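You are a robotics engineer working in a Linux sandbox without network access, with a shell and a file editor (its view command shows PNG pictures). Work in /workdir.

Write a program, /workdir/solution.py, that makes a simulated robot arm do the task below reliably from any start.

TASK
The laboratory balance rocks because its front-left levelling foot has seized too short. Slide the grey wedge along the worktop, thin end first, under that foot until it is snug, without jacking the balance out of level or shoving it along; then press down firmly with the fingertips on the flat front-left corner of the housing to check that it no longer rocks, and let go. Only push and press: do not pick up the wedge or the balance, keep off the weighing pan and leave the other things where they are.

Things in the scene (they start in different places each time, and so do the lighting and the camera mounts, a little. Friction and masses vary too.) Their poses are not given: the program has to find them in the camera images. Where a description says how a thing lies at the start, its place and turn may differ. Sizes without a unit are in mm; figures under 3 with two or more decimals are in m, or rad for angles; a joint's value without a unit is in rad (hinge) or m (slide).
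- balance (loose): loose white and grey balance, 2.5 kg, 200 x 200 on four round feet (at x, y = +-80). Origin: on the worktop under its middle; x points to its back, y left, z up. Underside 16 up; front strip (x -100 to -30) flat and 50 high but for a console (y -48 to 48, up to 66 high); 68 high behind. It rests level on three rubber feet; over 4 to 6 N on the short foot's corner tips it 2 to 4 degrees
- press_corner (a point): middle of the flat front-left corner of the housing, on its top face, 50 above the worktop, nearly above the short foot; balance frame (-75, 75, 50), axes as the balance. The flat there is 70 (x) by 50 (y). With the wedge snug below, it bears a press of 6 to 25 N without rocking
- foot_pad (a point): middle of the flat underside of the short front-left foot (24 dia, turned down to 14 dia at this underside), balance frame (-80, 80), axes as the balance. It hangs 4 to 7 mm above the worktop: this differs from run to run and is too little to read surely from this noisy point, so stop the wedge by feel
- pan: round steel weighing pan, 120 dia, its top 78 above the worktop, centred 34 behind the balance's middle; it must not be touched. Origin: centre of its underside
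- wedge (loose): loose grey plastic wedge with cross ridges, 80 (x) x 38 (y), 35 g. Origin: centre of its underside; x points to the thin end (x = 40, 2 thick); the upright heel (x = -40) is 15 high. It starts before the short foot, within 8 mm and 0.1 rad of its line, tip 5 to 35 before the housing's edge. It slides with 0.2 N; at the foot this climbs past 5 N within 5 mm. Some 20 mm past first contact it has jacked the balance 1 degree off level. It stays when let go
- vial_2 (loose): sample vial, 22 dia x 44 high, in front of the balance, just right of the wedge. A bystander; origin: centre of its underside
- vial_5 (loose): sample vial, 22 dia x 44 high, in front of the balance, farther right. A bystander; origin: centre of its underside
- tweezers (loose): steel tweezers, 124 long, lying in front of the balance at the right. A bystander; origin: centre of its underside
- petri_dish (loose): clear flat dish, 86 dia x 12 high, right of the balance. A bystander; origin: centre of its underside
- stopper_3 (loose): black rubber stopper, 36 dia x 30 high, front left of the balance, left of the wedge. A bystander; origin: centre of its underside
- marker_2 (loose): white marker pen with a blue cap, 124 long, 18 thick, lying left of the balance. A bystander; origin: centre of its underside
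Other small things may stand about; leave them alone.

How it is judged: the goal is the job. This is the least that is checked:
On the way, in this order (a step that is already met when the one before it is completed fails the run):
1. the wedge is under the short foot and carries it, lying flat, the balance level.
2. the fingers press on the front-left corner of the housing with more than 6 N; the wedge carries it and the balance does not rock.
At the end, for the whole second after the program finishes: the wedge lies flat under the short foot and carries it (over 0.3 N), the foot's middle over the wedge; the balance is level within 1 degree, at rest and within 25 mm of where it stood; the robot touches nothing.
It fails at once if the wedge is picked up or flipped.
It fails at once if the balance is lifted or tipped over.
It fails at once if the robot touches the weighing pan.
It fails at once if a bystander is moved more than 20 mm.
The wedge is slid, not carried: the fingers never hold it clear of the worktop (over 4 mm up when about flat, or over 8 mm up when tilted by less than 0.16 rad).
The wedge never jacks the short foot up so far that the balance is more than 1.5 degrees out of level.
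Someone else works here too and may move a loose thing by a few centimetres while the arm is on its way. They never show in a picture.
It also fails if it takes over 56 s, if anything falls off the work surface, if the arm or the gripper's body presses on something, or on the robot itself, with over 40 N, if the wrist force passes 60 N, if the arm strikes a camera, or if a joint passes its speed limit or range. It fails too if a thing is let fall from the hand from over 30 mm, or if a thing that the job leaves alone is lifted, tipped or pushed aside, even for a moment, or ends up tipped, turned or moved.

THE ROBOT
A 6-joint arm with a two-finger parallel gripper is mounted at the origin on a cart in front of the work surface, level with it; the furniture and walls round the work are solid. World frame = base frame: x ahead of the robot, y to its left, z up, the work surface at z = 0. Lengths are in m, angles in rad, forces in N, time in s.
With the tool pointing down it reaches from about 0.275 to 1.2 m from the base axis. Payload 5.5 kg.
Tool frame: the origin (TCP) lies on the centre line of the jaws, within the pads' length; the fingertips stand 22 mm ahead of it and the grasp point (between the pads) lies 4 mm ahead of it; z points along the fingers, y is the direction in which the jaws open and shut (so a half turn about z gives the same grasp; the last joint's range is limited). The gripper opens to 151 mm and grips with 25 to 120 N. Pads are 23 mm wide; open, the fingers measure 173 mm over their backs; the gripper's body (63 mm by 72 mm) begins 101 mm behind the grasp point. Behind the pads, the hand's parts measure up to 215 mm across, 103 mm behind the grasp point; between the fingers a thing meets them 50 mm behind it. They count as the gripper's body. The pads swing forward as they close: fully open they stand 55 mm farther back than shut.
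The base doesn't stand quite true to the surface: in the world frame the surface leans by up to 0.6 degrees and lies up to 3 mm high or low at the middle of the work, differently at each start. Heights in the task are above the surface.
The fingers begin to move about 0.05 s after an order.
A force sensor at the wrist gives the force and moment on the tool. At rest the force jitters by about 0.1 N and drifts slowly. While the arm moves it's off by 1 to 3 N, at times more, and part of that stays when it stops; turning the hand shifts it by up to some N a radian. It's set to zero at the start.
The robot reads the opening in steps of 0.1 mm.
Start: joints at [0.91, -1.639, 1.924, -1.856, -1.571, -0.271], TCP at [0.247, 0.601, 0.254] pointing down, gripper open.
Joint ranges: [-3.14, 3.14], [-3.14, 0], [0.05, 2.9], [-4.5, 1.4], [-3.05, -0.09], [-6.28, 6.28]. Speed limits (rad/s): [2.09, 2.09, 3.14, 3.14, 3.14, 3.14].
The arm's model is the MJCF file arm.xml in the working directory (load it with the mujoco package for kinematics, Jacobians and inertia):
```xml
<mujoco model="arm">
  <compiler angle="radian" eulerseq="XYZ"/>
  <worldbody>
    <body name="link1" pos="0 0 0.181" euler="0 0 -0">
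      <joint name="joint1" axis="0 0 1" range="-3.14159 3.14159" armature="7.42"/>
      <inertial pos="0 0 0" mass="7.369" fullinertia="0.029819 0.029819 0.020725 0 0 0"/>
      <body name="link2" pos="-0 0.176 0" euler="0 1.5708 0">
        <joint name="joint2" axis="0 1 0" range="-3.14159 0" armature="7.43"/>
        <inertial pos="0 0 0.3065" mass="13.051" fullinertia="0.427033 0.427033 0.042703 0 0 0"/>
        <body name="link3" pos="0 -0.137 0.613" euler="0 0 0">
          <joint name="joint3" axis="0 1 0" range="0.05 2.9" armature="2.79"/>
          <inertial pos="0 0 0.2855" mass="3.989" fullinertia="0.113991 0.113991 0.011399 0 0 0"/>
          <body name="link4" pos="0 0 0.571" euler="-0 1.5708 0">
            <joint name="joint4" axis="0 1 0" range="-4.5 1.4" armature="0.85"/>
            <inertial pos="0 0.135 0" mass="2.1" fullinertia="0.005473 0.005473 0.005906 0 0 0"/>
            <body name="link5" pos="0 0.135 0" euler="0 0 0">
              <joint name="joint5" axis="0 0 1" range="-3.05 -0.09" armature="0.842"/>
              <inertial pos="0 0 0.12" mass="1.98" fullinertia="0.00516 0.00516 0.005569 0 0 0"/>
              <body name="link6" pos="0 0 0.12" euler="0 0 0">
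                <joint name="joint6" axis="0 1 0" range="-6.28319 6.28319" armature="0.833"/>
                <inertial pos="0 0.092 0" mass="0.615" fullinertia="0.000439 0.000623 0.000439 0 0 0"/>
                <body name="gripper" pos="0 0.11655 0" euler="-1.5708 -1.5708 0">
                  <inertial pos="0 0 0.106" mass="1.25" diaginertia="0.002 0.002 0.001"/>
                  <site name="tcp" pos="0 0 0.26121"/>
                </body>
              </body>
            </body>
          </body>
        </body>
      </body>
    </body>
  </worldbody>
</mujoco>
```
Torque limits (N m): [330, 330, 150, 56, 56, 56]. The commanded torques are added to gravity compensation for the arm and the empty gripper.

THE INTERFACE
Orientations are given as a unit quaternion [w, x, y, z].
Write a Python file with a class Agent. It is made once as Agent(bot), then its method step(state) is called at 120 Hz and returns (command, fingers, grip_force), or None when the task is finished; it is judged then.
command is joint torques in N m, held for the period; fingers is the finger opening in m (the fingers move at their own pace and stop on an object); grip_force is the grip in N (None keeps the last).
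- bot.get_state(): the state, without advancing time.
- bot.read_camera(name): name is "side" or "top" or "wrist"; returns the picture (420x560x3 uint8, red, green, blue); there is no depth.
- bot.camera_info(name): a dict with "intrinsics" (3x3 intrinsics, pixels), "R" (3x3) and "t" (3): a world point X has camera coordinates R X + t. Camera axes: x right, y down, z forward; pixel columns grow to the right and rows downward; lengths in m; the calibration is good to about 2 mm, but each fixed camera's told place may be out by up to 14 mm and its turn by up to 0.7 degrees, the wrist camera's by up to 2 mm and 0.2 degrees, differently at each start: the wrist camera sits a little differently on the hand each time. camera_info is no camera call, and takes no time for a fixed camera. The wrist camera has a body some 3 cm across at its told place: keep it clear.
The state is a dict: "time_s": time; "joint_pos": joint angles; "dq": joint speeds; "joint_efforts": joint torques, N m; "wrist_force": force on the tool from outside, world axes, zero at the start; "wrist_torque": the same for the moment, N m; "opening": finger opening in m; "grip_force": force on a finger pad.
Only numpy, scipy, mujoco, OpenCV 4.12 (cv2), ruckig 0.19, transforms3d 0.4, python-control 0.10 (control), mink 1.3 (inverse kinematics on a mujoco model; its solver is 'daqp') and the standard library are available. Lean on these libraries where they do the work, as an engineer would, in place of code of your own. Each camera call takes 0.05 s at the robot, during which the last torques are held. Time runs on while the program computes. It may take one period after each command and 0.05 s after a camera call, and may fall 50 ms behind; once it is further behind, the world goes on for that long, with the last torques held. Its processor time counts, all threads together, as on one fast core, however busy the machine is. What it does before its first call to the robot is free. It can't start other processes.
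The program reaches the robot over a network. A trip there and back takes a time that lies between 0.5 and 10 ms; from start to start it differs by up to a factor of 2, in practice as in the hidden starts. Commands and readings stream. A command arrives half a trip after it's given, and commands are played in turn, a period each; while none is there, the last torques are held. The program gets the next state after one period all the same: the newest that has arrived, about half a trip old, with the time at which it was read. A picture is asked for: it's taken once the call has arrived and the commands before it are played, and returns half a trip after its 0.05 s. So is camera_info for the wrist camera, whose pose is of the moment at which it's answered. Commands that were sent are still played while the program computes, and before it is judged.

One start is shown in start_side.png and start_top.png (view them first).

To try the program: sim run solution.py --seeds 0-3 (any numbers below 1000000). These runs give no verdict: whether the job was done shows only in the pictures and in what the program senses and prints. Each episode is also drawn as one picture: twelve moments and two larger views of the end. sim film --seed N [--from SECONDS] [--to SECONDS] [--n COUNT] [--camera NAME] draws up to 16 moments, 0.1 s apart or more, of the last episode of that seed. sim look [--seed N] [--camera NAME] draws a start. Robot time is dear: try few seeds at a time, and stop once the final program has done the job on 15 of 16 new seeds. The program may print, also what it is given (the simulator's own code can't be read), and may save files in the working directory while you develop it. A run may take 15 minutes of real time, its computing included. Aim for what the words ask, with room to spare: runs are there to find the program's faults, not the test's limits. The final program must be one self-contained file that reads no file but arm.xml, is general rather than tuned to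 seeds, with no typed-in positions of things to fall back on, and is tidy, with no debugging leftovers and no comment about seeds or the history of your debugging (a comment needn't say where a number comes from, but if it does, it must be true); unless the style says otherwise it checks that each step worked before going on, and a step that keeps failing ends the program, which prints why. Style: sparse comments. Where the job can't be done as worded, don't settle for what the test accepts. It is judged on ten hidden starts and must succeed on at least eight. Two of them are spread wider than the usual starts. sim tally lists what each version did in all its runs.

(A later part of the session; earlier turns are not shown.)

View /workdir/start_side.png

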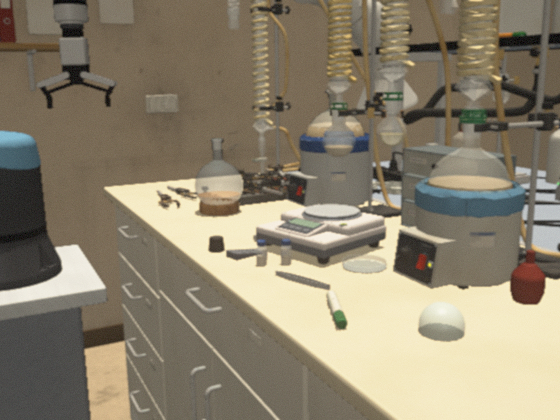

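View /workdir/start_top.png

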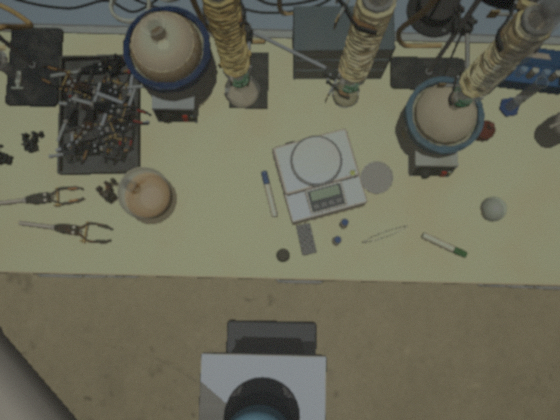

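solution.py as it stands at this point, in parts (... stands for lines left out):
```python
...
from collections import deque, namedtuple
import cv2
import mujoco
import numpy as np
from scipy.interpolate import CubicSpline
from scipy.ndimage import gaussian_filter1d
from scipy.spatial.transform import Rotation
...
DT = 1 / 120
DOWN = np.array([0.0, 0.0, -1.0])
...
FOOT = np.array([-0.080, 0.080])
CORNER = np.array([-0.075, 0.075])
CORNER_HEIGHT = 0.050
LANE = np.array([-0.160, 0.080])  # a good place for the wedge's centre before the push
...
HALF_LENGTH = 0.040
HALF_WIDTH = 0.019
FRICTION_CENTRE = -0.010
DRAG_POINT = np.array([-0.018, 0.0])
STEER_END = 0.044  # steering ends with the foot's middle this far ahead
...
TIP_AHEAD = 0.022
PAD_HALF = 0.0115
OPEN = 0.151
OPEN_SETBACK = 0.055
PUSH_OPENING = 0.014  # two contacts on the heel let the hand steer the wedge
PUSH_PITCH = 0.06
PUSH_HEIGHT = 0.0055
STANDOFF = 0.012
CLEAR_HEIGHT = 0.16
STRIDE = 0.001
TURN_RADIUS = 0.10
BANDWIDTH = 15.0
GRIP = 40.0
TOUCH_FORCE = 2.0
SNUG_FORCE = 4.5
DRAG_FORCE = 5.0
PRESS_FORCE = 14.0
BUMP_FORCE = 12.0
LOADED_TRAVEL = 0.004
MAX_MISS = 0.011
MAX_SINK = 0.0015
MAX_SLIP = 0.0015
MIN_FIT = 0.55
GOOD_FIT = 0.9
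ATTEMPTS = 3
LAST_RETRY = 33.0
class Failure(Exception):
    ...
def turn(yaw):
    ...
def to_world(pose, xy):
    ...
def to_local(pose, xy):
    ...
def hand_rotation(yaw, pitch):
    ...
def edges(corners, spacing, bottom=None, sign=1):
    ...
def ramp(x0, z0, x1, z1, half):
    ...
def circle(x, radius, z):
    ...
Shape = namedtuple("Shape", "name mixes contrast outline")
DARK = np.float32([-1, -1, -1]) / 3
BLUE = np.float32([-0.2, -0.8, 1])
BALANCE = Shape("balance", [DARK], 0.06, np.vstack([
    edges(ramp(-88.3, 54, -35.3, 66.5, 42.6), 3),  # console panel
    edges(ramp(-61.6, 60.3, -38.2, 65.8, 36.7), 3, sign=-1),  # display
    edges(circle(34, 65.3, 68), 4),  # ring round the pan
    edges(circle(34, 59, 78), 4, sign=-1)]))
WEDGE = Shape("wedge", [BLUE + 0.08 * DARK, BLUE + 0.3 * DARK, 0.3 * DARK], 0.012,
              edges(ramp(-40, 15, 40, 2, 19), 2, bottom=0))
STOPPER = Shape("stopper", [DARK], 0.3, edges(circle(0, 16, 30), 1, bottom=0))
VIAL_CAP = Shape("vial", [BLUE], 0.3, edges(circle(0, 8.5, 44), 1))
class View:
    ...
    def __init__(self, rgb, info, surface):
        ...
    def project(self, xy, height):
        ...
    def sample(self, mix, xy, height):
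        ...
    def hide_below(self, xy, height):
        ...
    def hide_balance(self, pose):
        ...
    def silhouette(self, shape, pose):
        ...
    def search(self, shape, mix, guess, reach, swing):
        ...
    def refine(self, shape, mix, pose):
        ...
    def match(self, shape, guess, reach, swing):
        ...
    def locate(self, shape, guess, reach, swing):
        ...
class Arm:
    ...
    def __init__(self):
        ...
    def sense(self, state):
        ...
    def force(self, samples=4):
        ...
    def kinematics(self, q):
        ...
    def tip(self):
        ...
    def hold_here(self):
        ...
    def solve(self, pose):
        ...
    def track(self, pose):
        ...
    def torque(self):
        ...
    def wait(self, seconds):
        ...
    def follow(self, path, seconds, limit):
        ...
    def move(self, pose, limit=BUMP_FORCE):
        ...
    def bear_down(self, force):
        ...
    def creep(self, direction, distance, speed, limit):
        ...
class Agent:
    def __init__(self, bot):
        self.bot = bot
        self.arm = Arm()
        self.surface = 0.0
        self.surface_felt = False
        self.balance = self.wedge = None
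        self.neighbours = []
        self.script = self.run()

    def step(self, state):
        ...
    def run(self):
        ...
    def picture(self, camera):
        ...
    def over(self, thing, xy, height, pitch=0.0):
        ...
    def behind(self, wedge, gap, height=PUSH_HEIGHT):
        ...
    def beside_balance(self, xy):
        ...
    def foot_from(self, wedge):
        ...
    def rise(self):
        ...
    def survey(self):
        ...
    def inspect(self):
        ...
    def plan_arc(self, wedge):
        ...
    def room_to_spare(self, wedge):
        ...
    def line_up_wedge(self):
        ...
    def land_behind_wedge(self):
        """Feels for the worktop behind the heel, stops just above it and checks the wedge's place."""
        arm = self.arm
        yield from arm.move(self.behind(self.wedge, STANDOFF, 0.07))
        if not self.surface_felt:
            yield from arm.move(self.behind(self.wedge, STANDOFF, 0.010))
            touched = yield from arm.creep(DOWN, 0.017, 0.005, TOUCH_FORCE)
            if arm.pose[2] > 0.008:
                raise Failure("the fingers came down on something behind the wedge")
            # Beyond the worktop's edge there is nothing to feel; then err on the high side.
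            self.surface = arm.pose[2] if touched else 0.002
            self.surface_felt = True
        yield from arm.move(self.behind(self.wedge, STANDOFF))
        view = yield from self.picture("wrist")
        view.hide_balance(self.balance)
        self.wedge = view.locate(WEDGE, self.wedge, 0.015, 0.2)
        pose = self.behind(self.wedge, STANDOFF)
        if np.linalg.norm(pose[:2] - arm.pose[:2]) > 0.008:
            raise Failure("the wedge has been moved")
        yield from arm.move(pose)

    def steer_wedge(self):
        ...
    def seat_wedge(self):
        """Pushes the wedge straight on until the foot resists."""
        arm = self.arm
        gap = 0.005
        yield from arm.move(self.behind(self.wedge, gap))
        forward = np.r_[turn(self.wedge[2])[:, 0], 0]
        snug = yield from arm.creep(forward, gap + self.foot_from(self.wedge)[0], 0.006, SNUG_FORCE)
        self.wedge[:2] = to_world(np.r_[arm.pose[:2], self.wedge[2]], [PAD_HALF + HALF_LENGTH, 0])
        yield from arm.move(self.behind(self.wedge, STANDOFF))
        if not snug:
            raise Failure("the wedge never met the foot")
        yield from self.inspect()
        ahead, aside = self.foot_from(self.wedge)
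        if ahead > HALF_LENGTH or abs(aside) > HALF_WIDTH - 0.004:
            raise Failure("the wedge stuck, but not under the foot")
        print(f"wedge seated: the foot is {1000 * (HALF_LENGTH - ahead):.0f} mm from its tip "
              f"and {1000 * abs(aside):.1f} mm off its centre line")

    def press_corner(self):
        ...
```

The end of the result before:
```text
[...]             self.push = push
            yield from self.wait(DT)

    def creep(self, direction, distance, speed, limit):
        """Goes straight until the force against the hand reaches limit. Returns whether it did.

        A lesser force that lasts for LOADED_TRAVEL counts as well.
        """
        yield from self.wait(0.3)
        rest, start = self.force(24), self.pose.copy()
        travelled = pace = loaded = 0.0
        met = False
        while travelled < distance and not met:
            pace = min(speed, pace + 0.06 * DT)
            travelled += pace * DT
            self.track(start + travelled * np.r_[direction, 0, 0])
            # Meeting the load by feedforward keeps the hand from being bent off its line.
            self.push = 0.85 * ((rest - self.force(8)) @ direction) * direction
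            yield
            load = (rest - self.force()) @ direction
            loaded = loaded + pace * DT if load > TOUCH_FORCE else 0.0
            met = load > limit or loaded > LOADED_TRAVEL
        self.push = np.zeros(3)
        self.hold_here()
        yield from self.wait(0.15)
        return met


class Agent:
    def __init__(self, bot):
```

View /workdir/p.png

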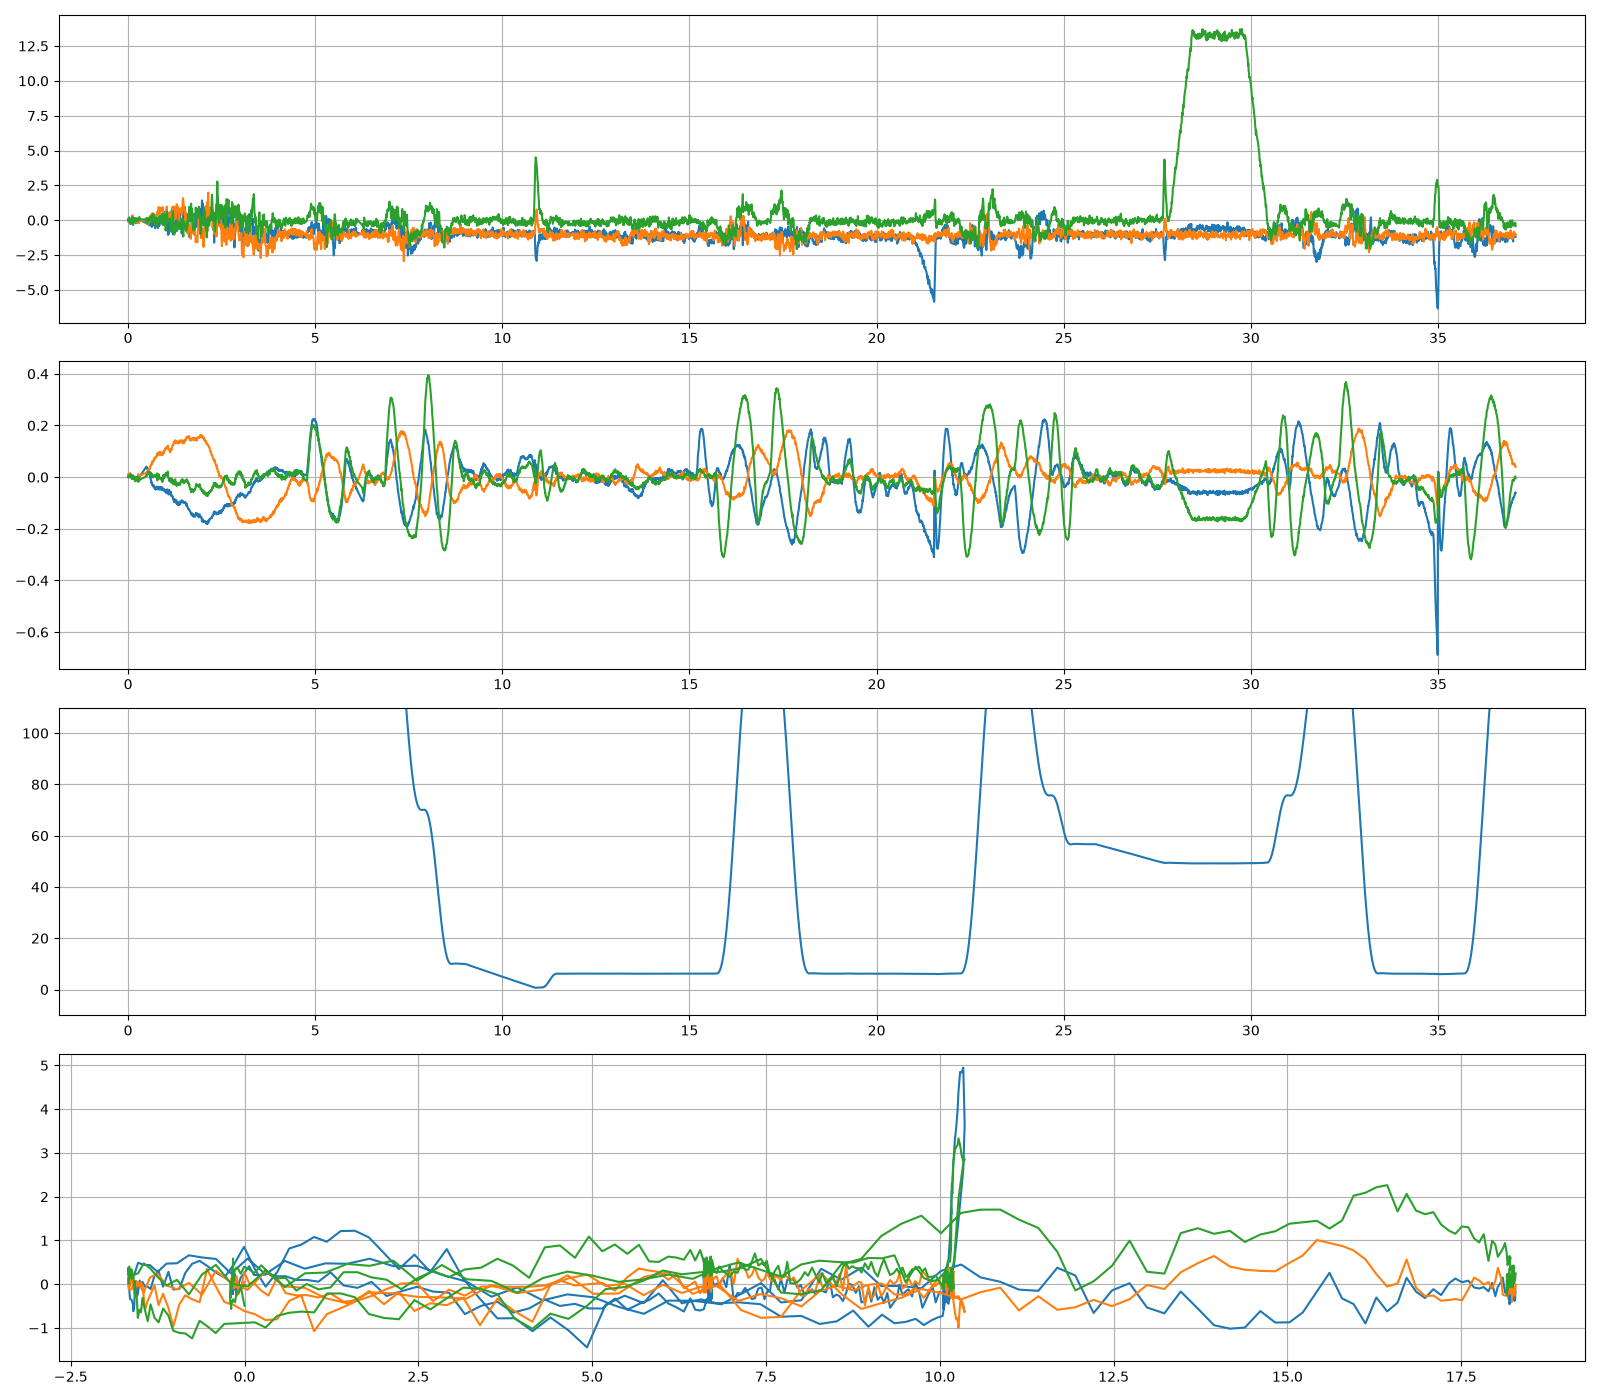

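```bash
cd /workdir; python - <<'E'
s=open('solution.py').read()
s=s.replace("            self.surface_felt = True\n","").replace("surface_felt","surface_proven")
s=s.replace('''            raise Failure("the wedge never met the foot")
''','''            raise Failure("the wedge never met the foot")
        self.surface_proven = True
''')
open('solution.py','w').write(s)
E
python -m pyflakes solution.py; sim run solution.py --seeds 1000-1007
```

```text
seed 1000: ran (35.23 s, 0.17 s of it while the program computed)
  peaks (forces smoothed over 0.04 s; joint_speed as a share of its limit): {'wrist_N': 13.46, 'joint_speed': 0.4}
  printed:
    wedge seated: the foot is 20 mm from its tip and 1.5 mm off its centre line
    pressed with 13.4 N; the corner sank 0.2 mm
    done: the wedge is snug and the balance does not rock
seed 1001: ran (35.46 s, 0.22 s of it while the program computed)
  peaks (forces smoothed over 0.04 s; joint_speed as a share of its limit): {'wrist_N': 13.54, 'joint_speed': 0.44}
  printed:
    wedge seated: the foot is 12 mm from its tip and 0.5 mm off its centre line
    pressed with 13.5 N; the corner sank 0.2 mm
    done: the wedge is snug and the balance does not rock
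seed 1002: ran (36.53 s, 0.17 s of it while the program computed)
  peaks (forces smoothed over 0.04 s; joint_speed as a share of its limit): {'wrist_N': 13.49, 'joint_speed': 0.43}
  printed:
    wedge seated: the foot is 24 mm from its tip and 0.1 mm off its centre line
    pressed with 13.3 N; the corner sank 0.2 mm
    done: the wedge is snug and the balance does not rock
seed 1003: ran (36.2 s, 0.13 s of it while the program computed)
  peaks (forces smoothed over 0.04 s; joint_speed as a share of its limit): {'wrist_N': 13.6, 'joint_speed': 0.47}
  printed:
    wedge seated: the foot is 27 mm from its tip and 0.8 mm off its centre line
    pressed with 13.5 N; the corner sank 0.1 mm
    done: the wedge is snug and the balance does not rock
seed 1004: ran (34.77 s, 0.17 s of it while the program computed)
  peaks (forces smoothed over 0.04 s; joint_speed as a share of its limit): {'wrist_N': 13.53, 'joint_speed': 0.46}
  printed:
    wedge seated: the foot is 14 mm from its tip and 0.8 mm off its centre line
    pressed with 13.2 N; the corner sank 0.2 mm
    done: the wedge is snug and the balance does not rock
seed 1005: ran (34.26 s, 0.24 s of it while the program computed)
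  peaks (forces smoothed over 0.04 s; joint_speed as a share of its limit): {'wrist_N': 13.4, 'joint_speed': 0.41}
  printed:
    wedge seated: the foot is 22 mm from its tip and 0.3 mm off its centre line
    pressed with 13.4 N; the corner sank 0.2 mm
    done: the wedge is snug and the balance does not rock
seed 1006: ran (34.02 s, 0.17 s of it while the program computed)
  peaks (forces smoothed over 0.04 s; joint_speed as a share of its limit): {'wrist_N': 13.48, 'joint_speed': 0.4}
  printed:
    wedge seated: the foot is 22 mm from its tip and 0.0 mm off its centre line
    pressed with 13.4 N; the corner sank 0.2 mm
    done: the wedge is snug and the balance does not rock
seed 1007: ran (34.12 s, 0.15 s of it while the program computed)
  peaks (forces smoothed over 0.04 s; joint_speed as a share of its limit): {'wrist_N': 13.63, 'joint_speed': 0.42}
  printed:
    wedge seated: the foot is 15 mm from its tip and 0.8 mm off its centre line
    pressed with 13.5 N; the corner sank 0.2 mm
    done: the wedge is snug and the balance does not rock
seed 1000 drawn, picture: /workdir/pics/film_37_1000.png
seed 1001 drawn, picture: /workdir/pics/film_37_1001.png
seed 1002 drawn, picture: /workdir/pics/film_37_1002.png
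seed 1003 drawn, picture: /workdir/pics/film_37_1003.png
seed 1004 drawn, picture: /workdir/pics/film_37_1004.png
seed 1005 drawn, picture: /workdir/pics/film_37_1005.png
seed 1006 drawn, picture: /workdir/pics/film_37_1006.png
seed 1007 drawn, picture: /workdir/pics/film_37_1007.png
8 run
```

```bash
cd /workdir; sim run solution.py --seeds 1008-1015 | grep -v drawn; for s in $(seq 1000 1015); do sim look --seed $s --camera top; done | awk '{print $2}' > looks.txt; python - <<'E'
import cv2,glob,numpy as np
looks=open('looks.txt').read().split();a=[];b=[]
for i,s in enumerate(range(1000,1016)):
    f=cv2.imread(glob.glob(f'pics/film_*_{s}.png')[0]);w=f[675:675+260,100:560].copy();cv2.putText(w,str(s),(5,250),0,.7,(0,0,255),2);a.append(w)
    t=cv2.resize(f[675:,600:],(560,420));b.append(np.hstack([cv2.imread(looks[i])[100:300,180:440],t[100:300,180:440]]))
cv2.imwrite('m.png',np.vstack([np.hstack(a[i:i+4]) for i in range(0,16,4)]))
cv2.imwrite('z.png',np.vstack([np.hstack(b[i:i+4]) for i in range(0,16,4)]))
E
```

View /workdir/m.png

View /workdir/z.png

```text
seed 1008: ran (33.28 s, 0.22 s of it while the program computed)
  peaks (forces smoothed over 0.04 s; joint_speed as a share of its limit): {'wrist_N': 13.51, 'joint_speed': 0.48}
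  printed:
    wedge seated: the foot is 14 mm from its tip and 0.8 mm off its centre line
    pressed with 13.4 N; the corner sank 0.2 mm
    done: the wedge is snug and the balance does not rock
seed 1009: ran (32.92 s, 0.22 s of it while the program computed)
  peaks (forces smoothed over 0.04 s; joint_speed as a share of its limit): {'wrist_N': 13.48, 'joint_speed': 0.35}
  printed:
    wedge seated: the foot is 9 mm from its tip and 0.1 mm off its centre line
    pressed with 13.2 N; the corner sank 0.2 mm
    done: the wedge is snug and the balance does not rock
seed 1010: ran (32.59 s, 0.21 s of it while the program computed)
  peaks (forces smoothed over 0.04 s; joint_speed as a share of its limit): {'wrist_N': 13.57, 'joint_speed': 0.44}
  printed:
    wedge seated: the foot is 11 mm from its tip and 0.3 mm off its centre line
    pressed with 13.5 N; the corner sank 0.1 mm
    done: the wedge is snug and the balance does not rock
seed 1011: ran (36.66 s, 0.23 s of it while the program computed)
  peaks (forces smoothed over 0.04 s; joint_speed as a share of its limit): {'wrist_N': 13.55, 'joint_speed': 0.37}
  printed:
    wedge seated: the foot is 28 mm from its tip and 0.8 mm off its centre line
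    pressed with 13.3 N; the corner sank 0.2 mm
    done: the wedge is snug and the balance does not rock
seed 1012: ran (36.42 s, 0.21 s of it while the program computed)
  peaks (forces smoothed over 0.04 s; joint_speed as a share of its limit): {'wrist_N': 13.43, 'joint_speed': 0.41}
  printed:
    wedge seated: the foot is 27 mm from its tip and 0.4 mm off its centre line
    pressed with 13.1 N; the corner sank 0.2 mm
    done: the wedge is snug and the balance does not rock
seed 1013: ran (35.88 s, 0.13 s of it while the program computed)
  peaks (forces smoothed over 0.04 s; joint_speed as a share of its limit): {'wrist_N': 13.43, 'joint_speed': 0.48}
  printed:
    wedge seated: the foot is 23 mm from its tip and 0.4 mm off its centre line
    pressed with 13.3 N; the corner sank 0.2 mm
    done: the wedge is snug and the balance does not rock
seed 1014: ran (35.43 s, 0.19 s of it while the program computed)
  peaks (forces smoothed over 0.04 s; joint_speed as a share of its limit): {'wrist_N': 13.49, 'joint_speed': 0.4}
  printed:
    wedge seated: the foot is 20 mm from its tip and 1.4 mm off its centre line
    pressed with 13.3 N; the corner sank 0.1 mm
    done: the wedge is snug and the balance does not rock
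seed 1015: ran (34.82 s, 0.26 s of it while the program computed)
  peaks (forces smoothed over 0.04 s; joint_speed as a share of its limit): {'wrist_N': 13.54, 'joint_speed': 0.41}
  printed:
    wedge seated: the foot is 15 mm from its tip and 0.3 mm off its centre line
    pressed with 13.3 N; the corner sank 0.2 mm
    done: the wedge is snug and the balance does not rock
8 run
```

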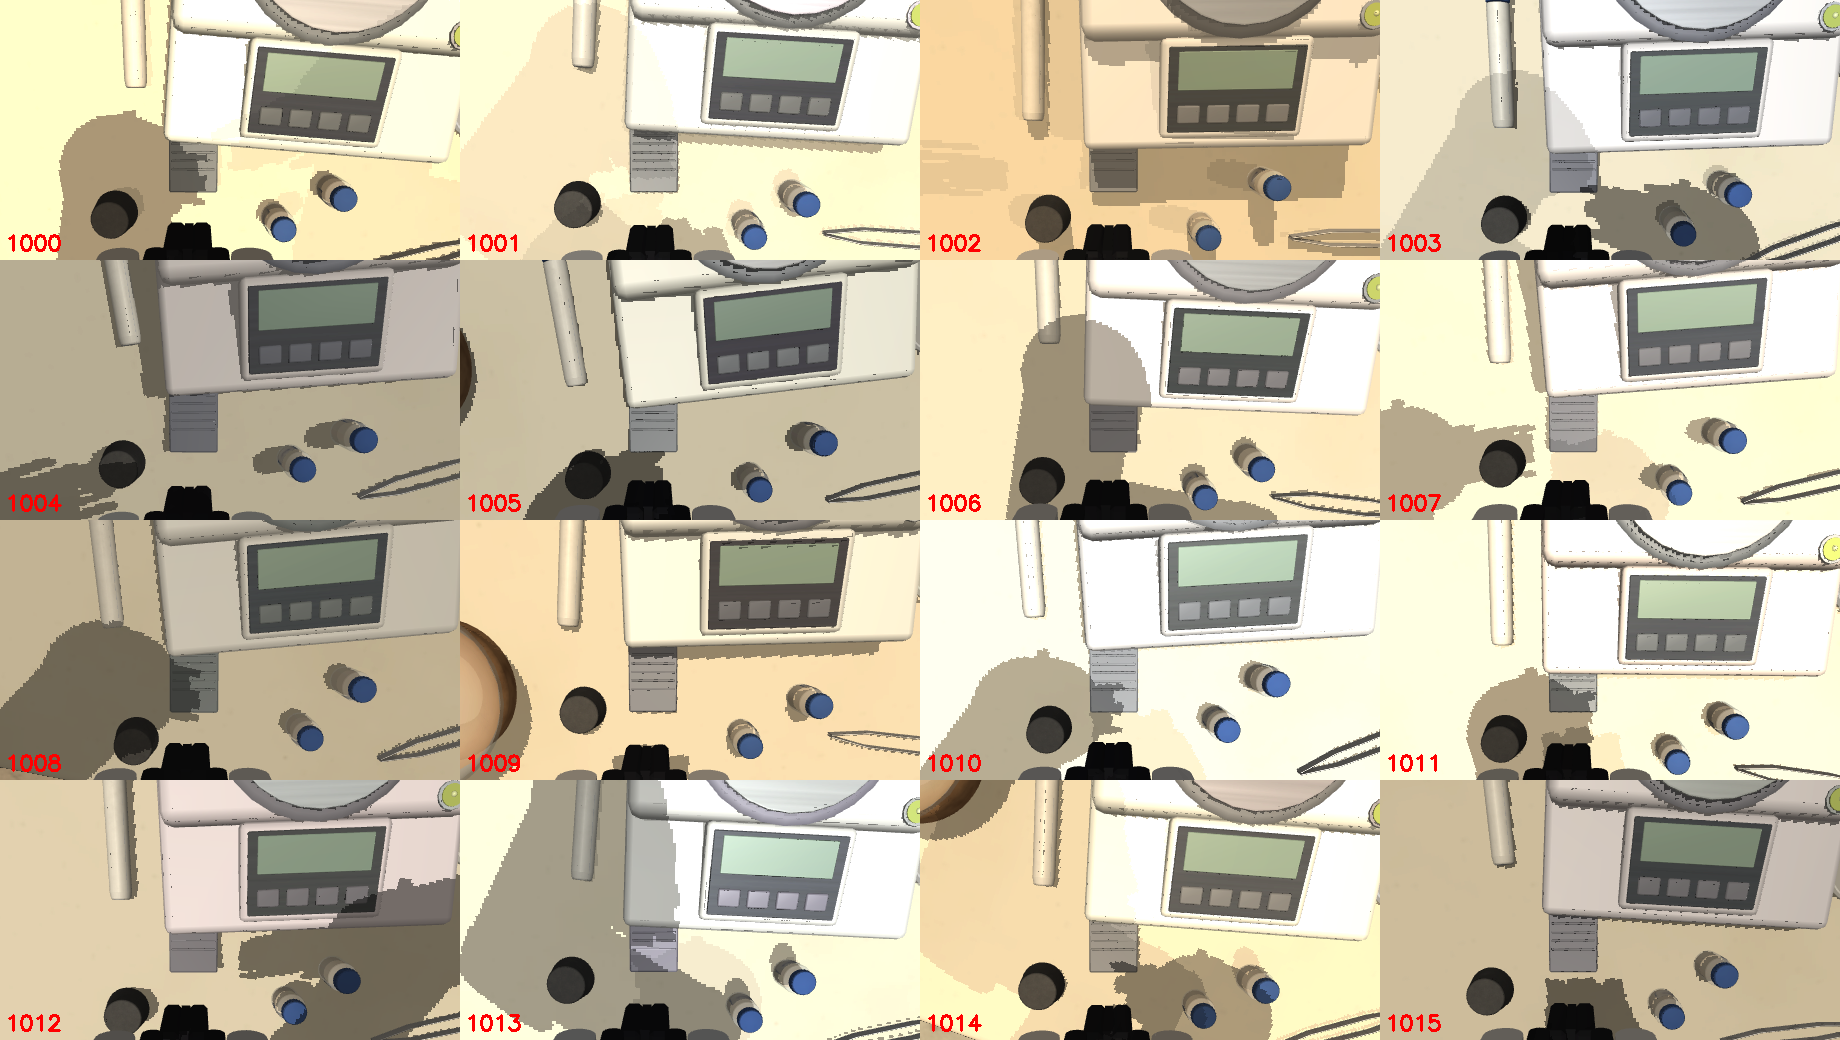

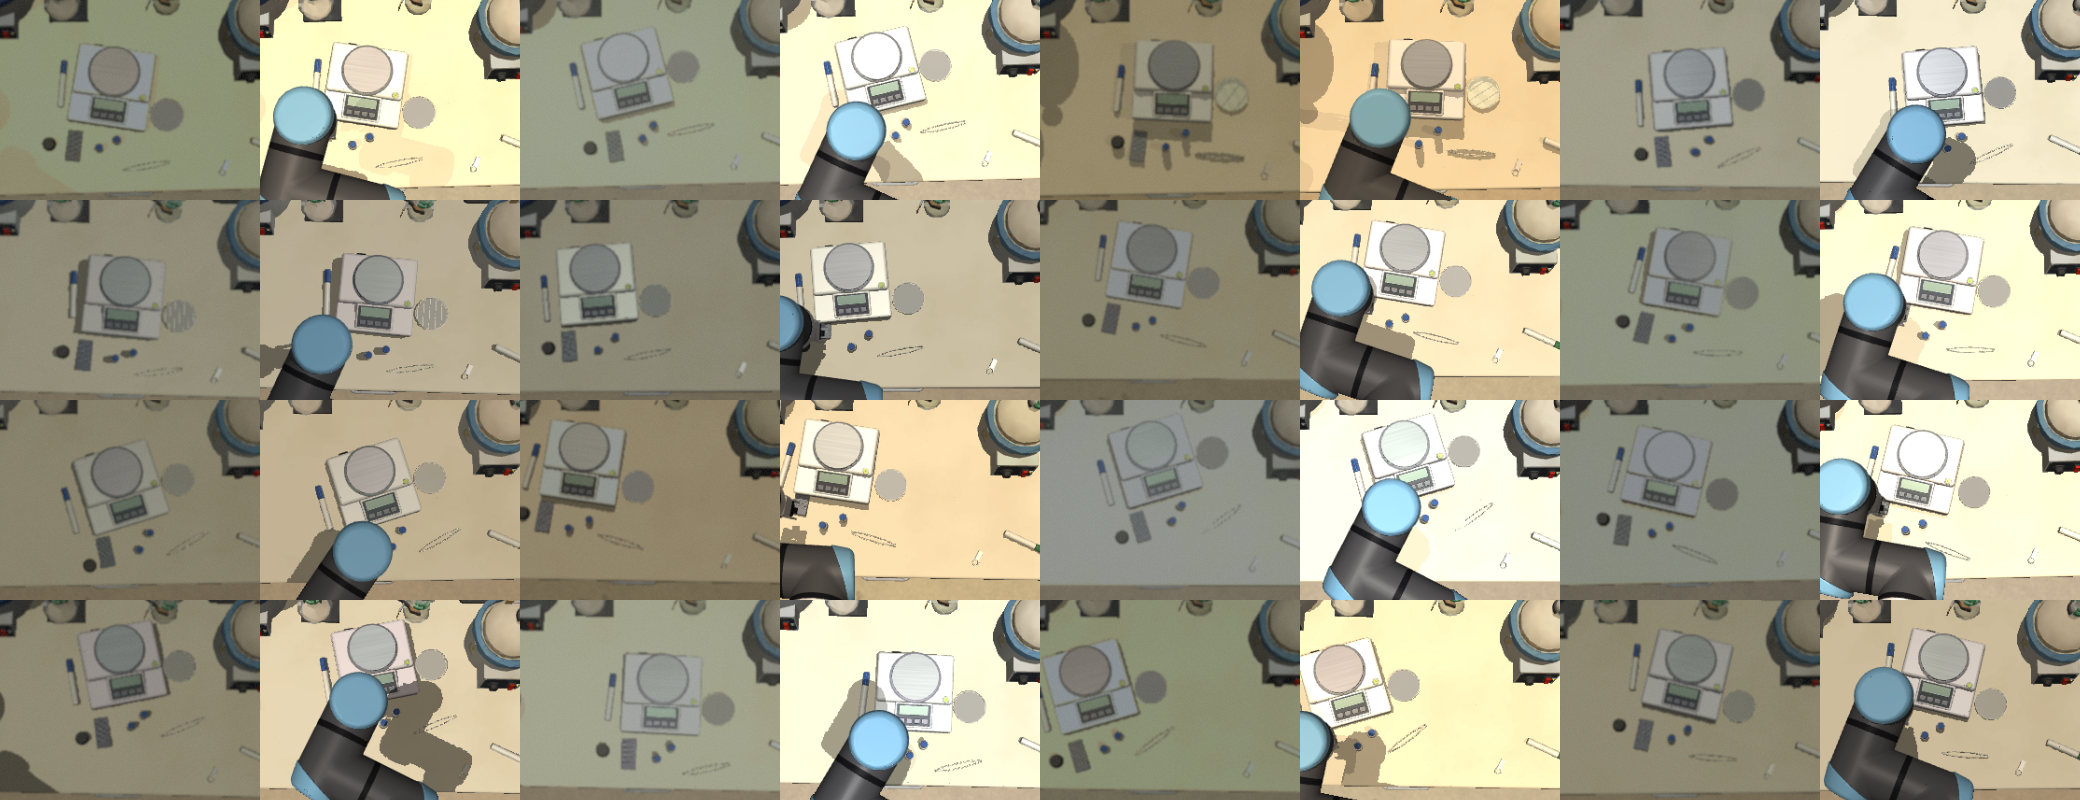

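```bash
cd /workdir; sim film --seed 1008 --camera wrist --from 11 --to 23 --n 12 | tee f.txt; cp $(grep -o '/workdir/pics/[^ ]*png' f.txt | head -1) m.png; sim tally; sed -n 1,125p solution.py
```

View /workdir/m.png

```text
picture: /workdir/pics/part_0_1008.png
versions 1-3: 3 runs
version 4, dev.py: 1 runs, on seeds 0; peak wrist force 10 N, highest fall 0 mm, largest shift of a thing to be left alone 0 mm
version 5, dev.py: 1 runs, on seeds 0; peak wrist force 13 N, highest fall 0 mm, largest shift of a thing to be left alone 0 mm
version 6, dev.py: 1 runs, on seeds 15; peak wrist force 5 N, highest fall 0 mm, largest shift of a thing to be left alone 0 mm
version 7, dev.py: 1 runs, on seeds 6; peak wrist force 13 N, highest fall 0 mm, largest shift of a thing to be left alone 1 mm
version 8, dev.py: 5 runs, on seeds 1-5; peak wrist force 14 N, highest fall 0 mm, largest shift of a thing to be left alone 0 mm
version 9, dev.py: 12 runs, on seeds 7-14,16-19; peak wrist force 6 N, highest fall 0 mm, largest shift of a thing to be left alone 0 mm
version 10, dev.py: 1 runs, on seeds 18; peak wrist force 1 N, highest fall 0 mm, largest shift of a thing to be left alone 0 mm
version 11, dev.py: 1 runs, on seeds 3; peak wrist force 1 N, highest fall 0 mm, largest shift of a thing to be left alone 0 mm
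version 12, dev.py: 1 runs, on seeds 18; peak wrist force 14 N, highest fall 0 mm, largest shift of a thing to be left alone 0 mm
version 13, dev.py: 1 runs, on seeds 3; peak wrist force 13 N, highest fall 0 mm, largest shift of a thing to be left alone 0 mm
version 14, dev.py: 1 runs, on seeds 9; peak wrist force 14 N, highest fall 0 mm, largest shift of a thing to be left alone 0 mm
version 15, solution.py as it stands: 16 runs, on seeds 1000-1015; peak wrist force 14 N, highest fall 0 mm, largest shift of a thing to be left alone 0 mm
"""Slides the wedge under the balance's short foot by feel, then presses the corner to test it."""
from collections import deque, namedtuple

import cv2
import mujoco
import numpy as np
from scipy.interpolate import CubicSpline
from scipy.ndimage import gaussian_filter1d
from scipy.spatial.transform import Rotation

cv2.setNumThreads(1)

DT = 1 / 120
DOWN = np.array([0.0, 0.0, -1.0])

# Things have planar poses (x, y, yaw). In the balance's frame:
FOOT = np.array([-0.080, 0.080])
CORNER = np.array([-0.075, 0.075])
CORNER_HEIGHT = 0.050
LANE = np.array([-0.160, 0.080])  # a good place for the wedge's centre before the push

# In the wedge's frame:
HALF_LENGTH = 0.040
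HALF_WIDTH = 0.019
FRICTION_CENTRE = -0.010
DRAG_POINT = np.array([-0.018, 0.0])
STEER_END = 0.044  # steering ends with the foot's middle this far ahead

# The hand's pose is (x, y, z, yaw, pitch) of the shut fingertips.
TIP_AHEAD = 0.022
PAD_HALF = 0.0115
OPEN = 0.151
OPEN_SETBACK = 0.055
PUSH_OPENING = 0.014  # two contacts on the heel let the hand steer the wedge
PUSH_PITCH = 0.06
PUSH_HEIGHT = 0.0055
STANDOFF = 0.012
CLEAR_HEIGHT = 0.16
STRIDE = 0.001
TURN_RADIUS = 0.10
BANDWIDTH = 15.0

GRIP = 40.0
TOUCH_FORCE = 2.0
SNUG_FORCE = 4.5
DRAG_FORCE = 5.0
PRESS_FORCE = 14.0
BUMP_FORCE = 12.0
LOADED_TRAVEL = 0.004

MAX_MISS = 0.011
MAX_SINK = 0.0015
MAX_SLIP = 0.0015
MIN_FIT = 0.55
GOOD_FIT = 0.9
ATTEMPTS = 3
LAST_RETRY = 33.0


class Failure(Exception):
    pass


def turn(yaw):
    c, s = np.cos(yaw), np.sin(yaw)
    return np.array([[c, -s], [s, c]])


def to_world(pose, xy):
    return pose[:2] + np.asarray(xy) @ turn(pose[2]).T


def to_local(pose, xy):
    return (np.asarray(xy) - pose[:2]) @ turn(pose[2])


def hand_rotation(yaw, pitch):
    return Rotation.from_euler("ZYX", [yaw, -pitch, np.pi]).as_matrix()


def edges(corners, spacing, bottom=None, sign=1):
    """Samples an anticlockwise path in mm as rows (x, y, top z, bottom z, normal x, normal y) in m."""
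    corners = np.array(corners, float)
    rows = []
    for start, end in zip(corners[:-1], corners[1:]):
        dx, dy = (end - start)[:2]
        length = np.hypot(dx, dy)
        for x, y, z in np.linspace(start, end, 2 * max(1, int(length / spacing)) + 1)[1::2] / 1000:
            low = z if bottom is None else bottom / 1000
            rows.append([x, y, z, low, sign * dy / length, -sign * dx / length])
    return np.array(rows)


def ramp(x0, z0, x1, z1, half):
    return [(x0, half, z0), (x0, -half, z0), (x1, -half, z1), (x1, half, z1), (x0, half, z0)]


def circle(x, radius, z):
    return [(x + radius * np.cos(a), radius * np.sin(a), z) for a in np.linspace(0, 2 * np.pi, 61)]


# A mix of log red, green and blue falls by at least the contrast along the outline's normals.
# Mixes are tried in turn: blueness hardly changes in shadow, but some light washes it out.
Shape = namedtuple("Shape", "name mixes contrast outline")
DARK = np.float32([-1, -1, -1]) / 3
BLUE = np.float32([-0.2, -0.8, 1])
BALANCE = Shape("balance", [DARK], 0.06, np.vstack([
    edges(ramp(-88.3, 54, -35.3, 66.5, 42.6), 3),  # console panel
    edges(ramp(-61.6, 60.3, -38.2, 65.8, 36.7), 3, sign=-1),  # display
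    edges(circle(34, 65.3, 68), 4),  # ring round the pan
    edges(circle(34, 59, 78), 4, sign=-1)]))
WEDGE = Shape("wedge", [BLUE + 0.08 * DARK, BLUE + 0.3 * DARK, 0.3 * DARK], 0.012,
              edges(ramp(-40, 15, 40, 2, 19), 2, bottom=0))
STOPPER = Shape("stopper", [DARK], 0.3, edges(circle(0, 16, 30), 1, bottom=0))
VIAL_CAP = Shape("vial", [BLUE], 0.3, edges(circle(0, 8.5, 44), 1))


class View:
    """A calibrated picture. Heights are above the worktop; hidden pixels are NaN."""

    def __init__(self, rgb, info, surface):
        self.image = np.log(cv2.GaussianBlur(rgb.astype(np.float32), (0, 0), 0.8) + 6)
        K, R, t = (np.asarray(info[key]) for key in ("intrinsics", "R", "t"))
        t = t + surface * R[:, 2]
        self.matrix = K @ np.c_[R, t]
```

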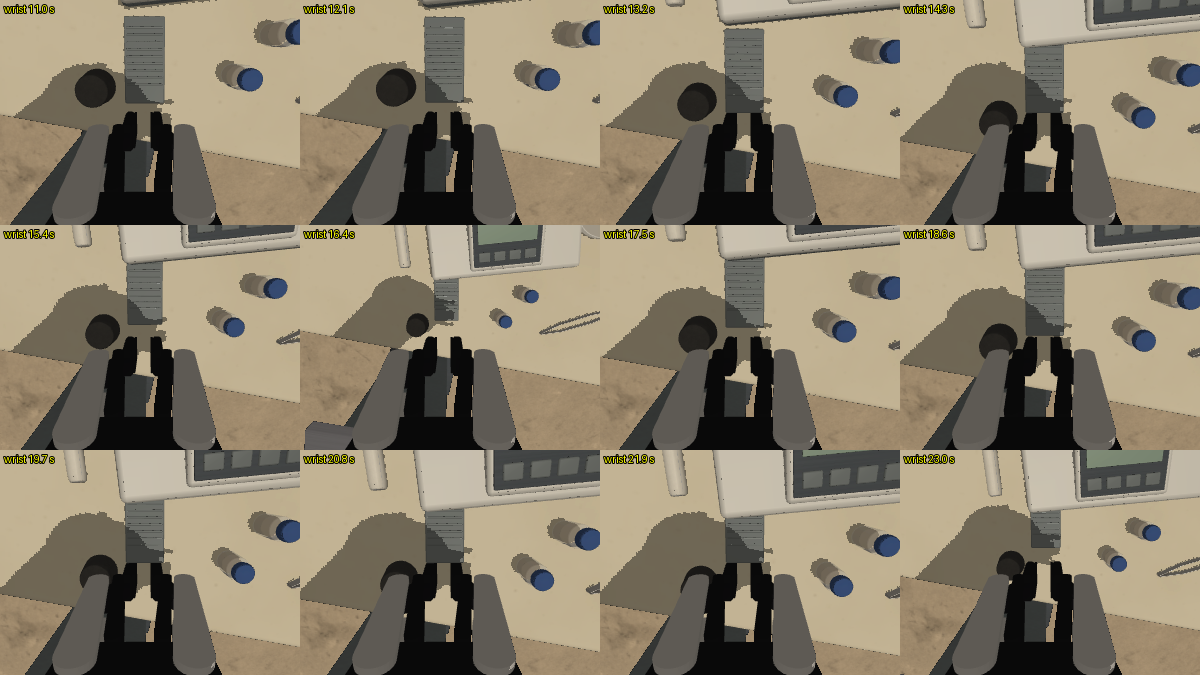

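```bash
cd /workdir; sim run solution.py --seeds 6; sim tally | tail -1; sim film --seed 6 --camera side --from 5 --to 9 --n 4 >/dev/null; mkdir -p dev_files; mv probe.py hook.py dev.py disp.py short.py pl.py tv.py tri.py cal.py cmp.py off.py refit.py looks.txt f.txt m.png p.png z.png d dev_files/; rm -rf __pycache__; ls
```

```text
seed 6: ran (33.91 s, 0.16 s of it while the program computed)
  peaks (forces smoothed over 0.04 s; joint_speed as a share of its limit): {'wrist_N': 13.46, 'joint_speed': 0.35}
  printed:
    wedge seated: the foot is 21 mm from its tip and 0.1 mm off its centre line
    pressed with 13.2 N; the corner sank 0.2 mm
    done: the wedge is snug and the balance does not rock
seed 6 drawn, picture: /workdir/pics/film_46_6.png
1 run
version 15, solution.py as it stands: 17 runs, on seeds 6,1000-1015; peak wrist force 14 N, highest fall 0 mm, largest shift of a thing to be left alone 0 mm
arm.xml
dev_files
pics
solution.py
start_side.png
start_top.png
```

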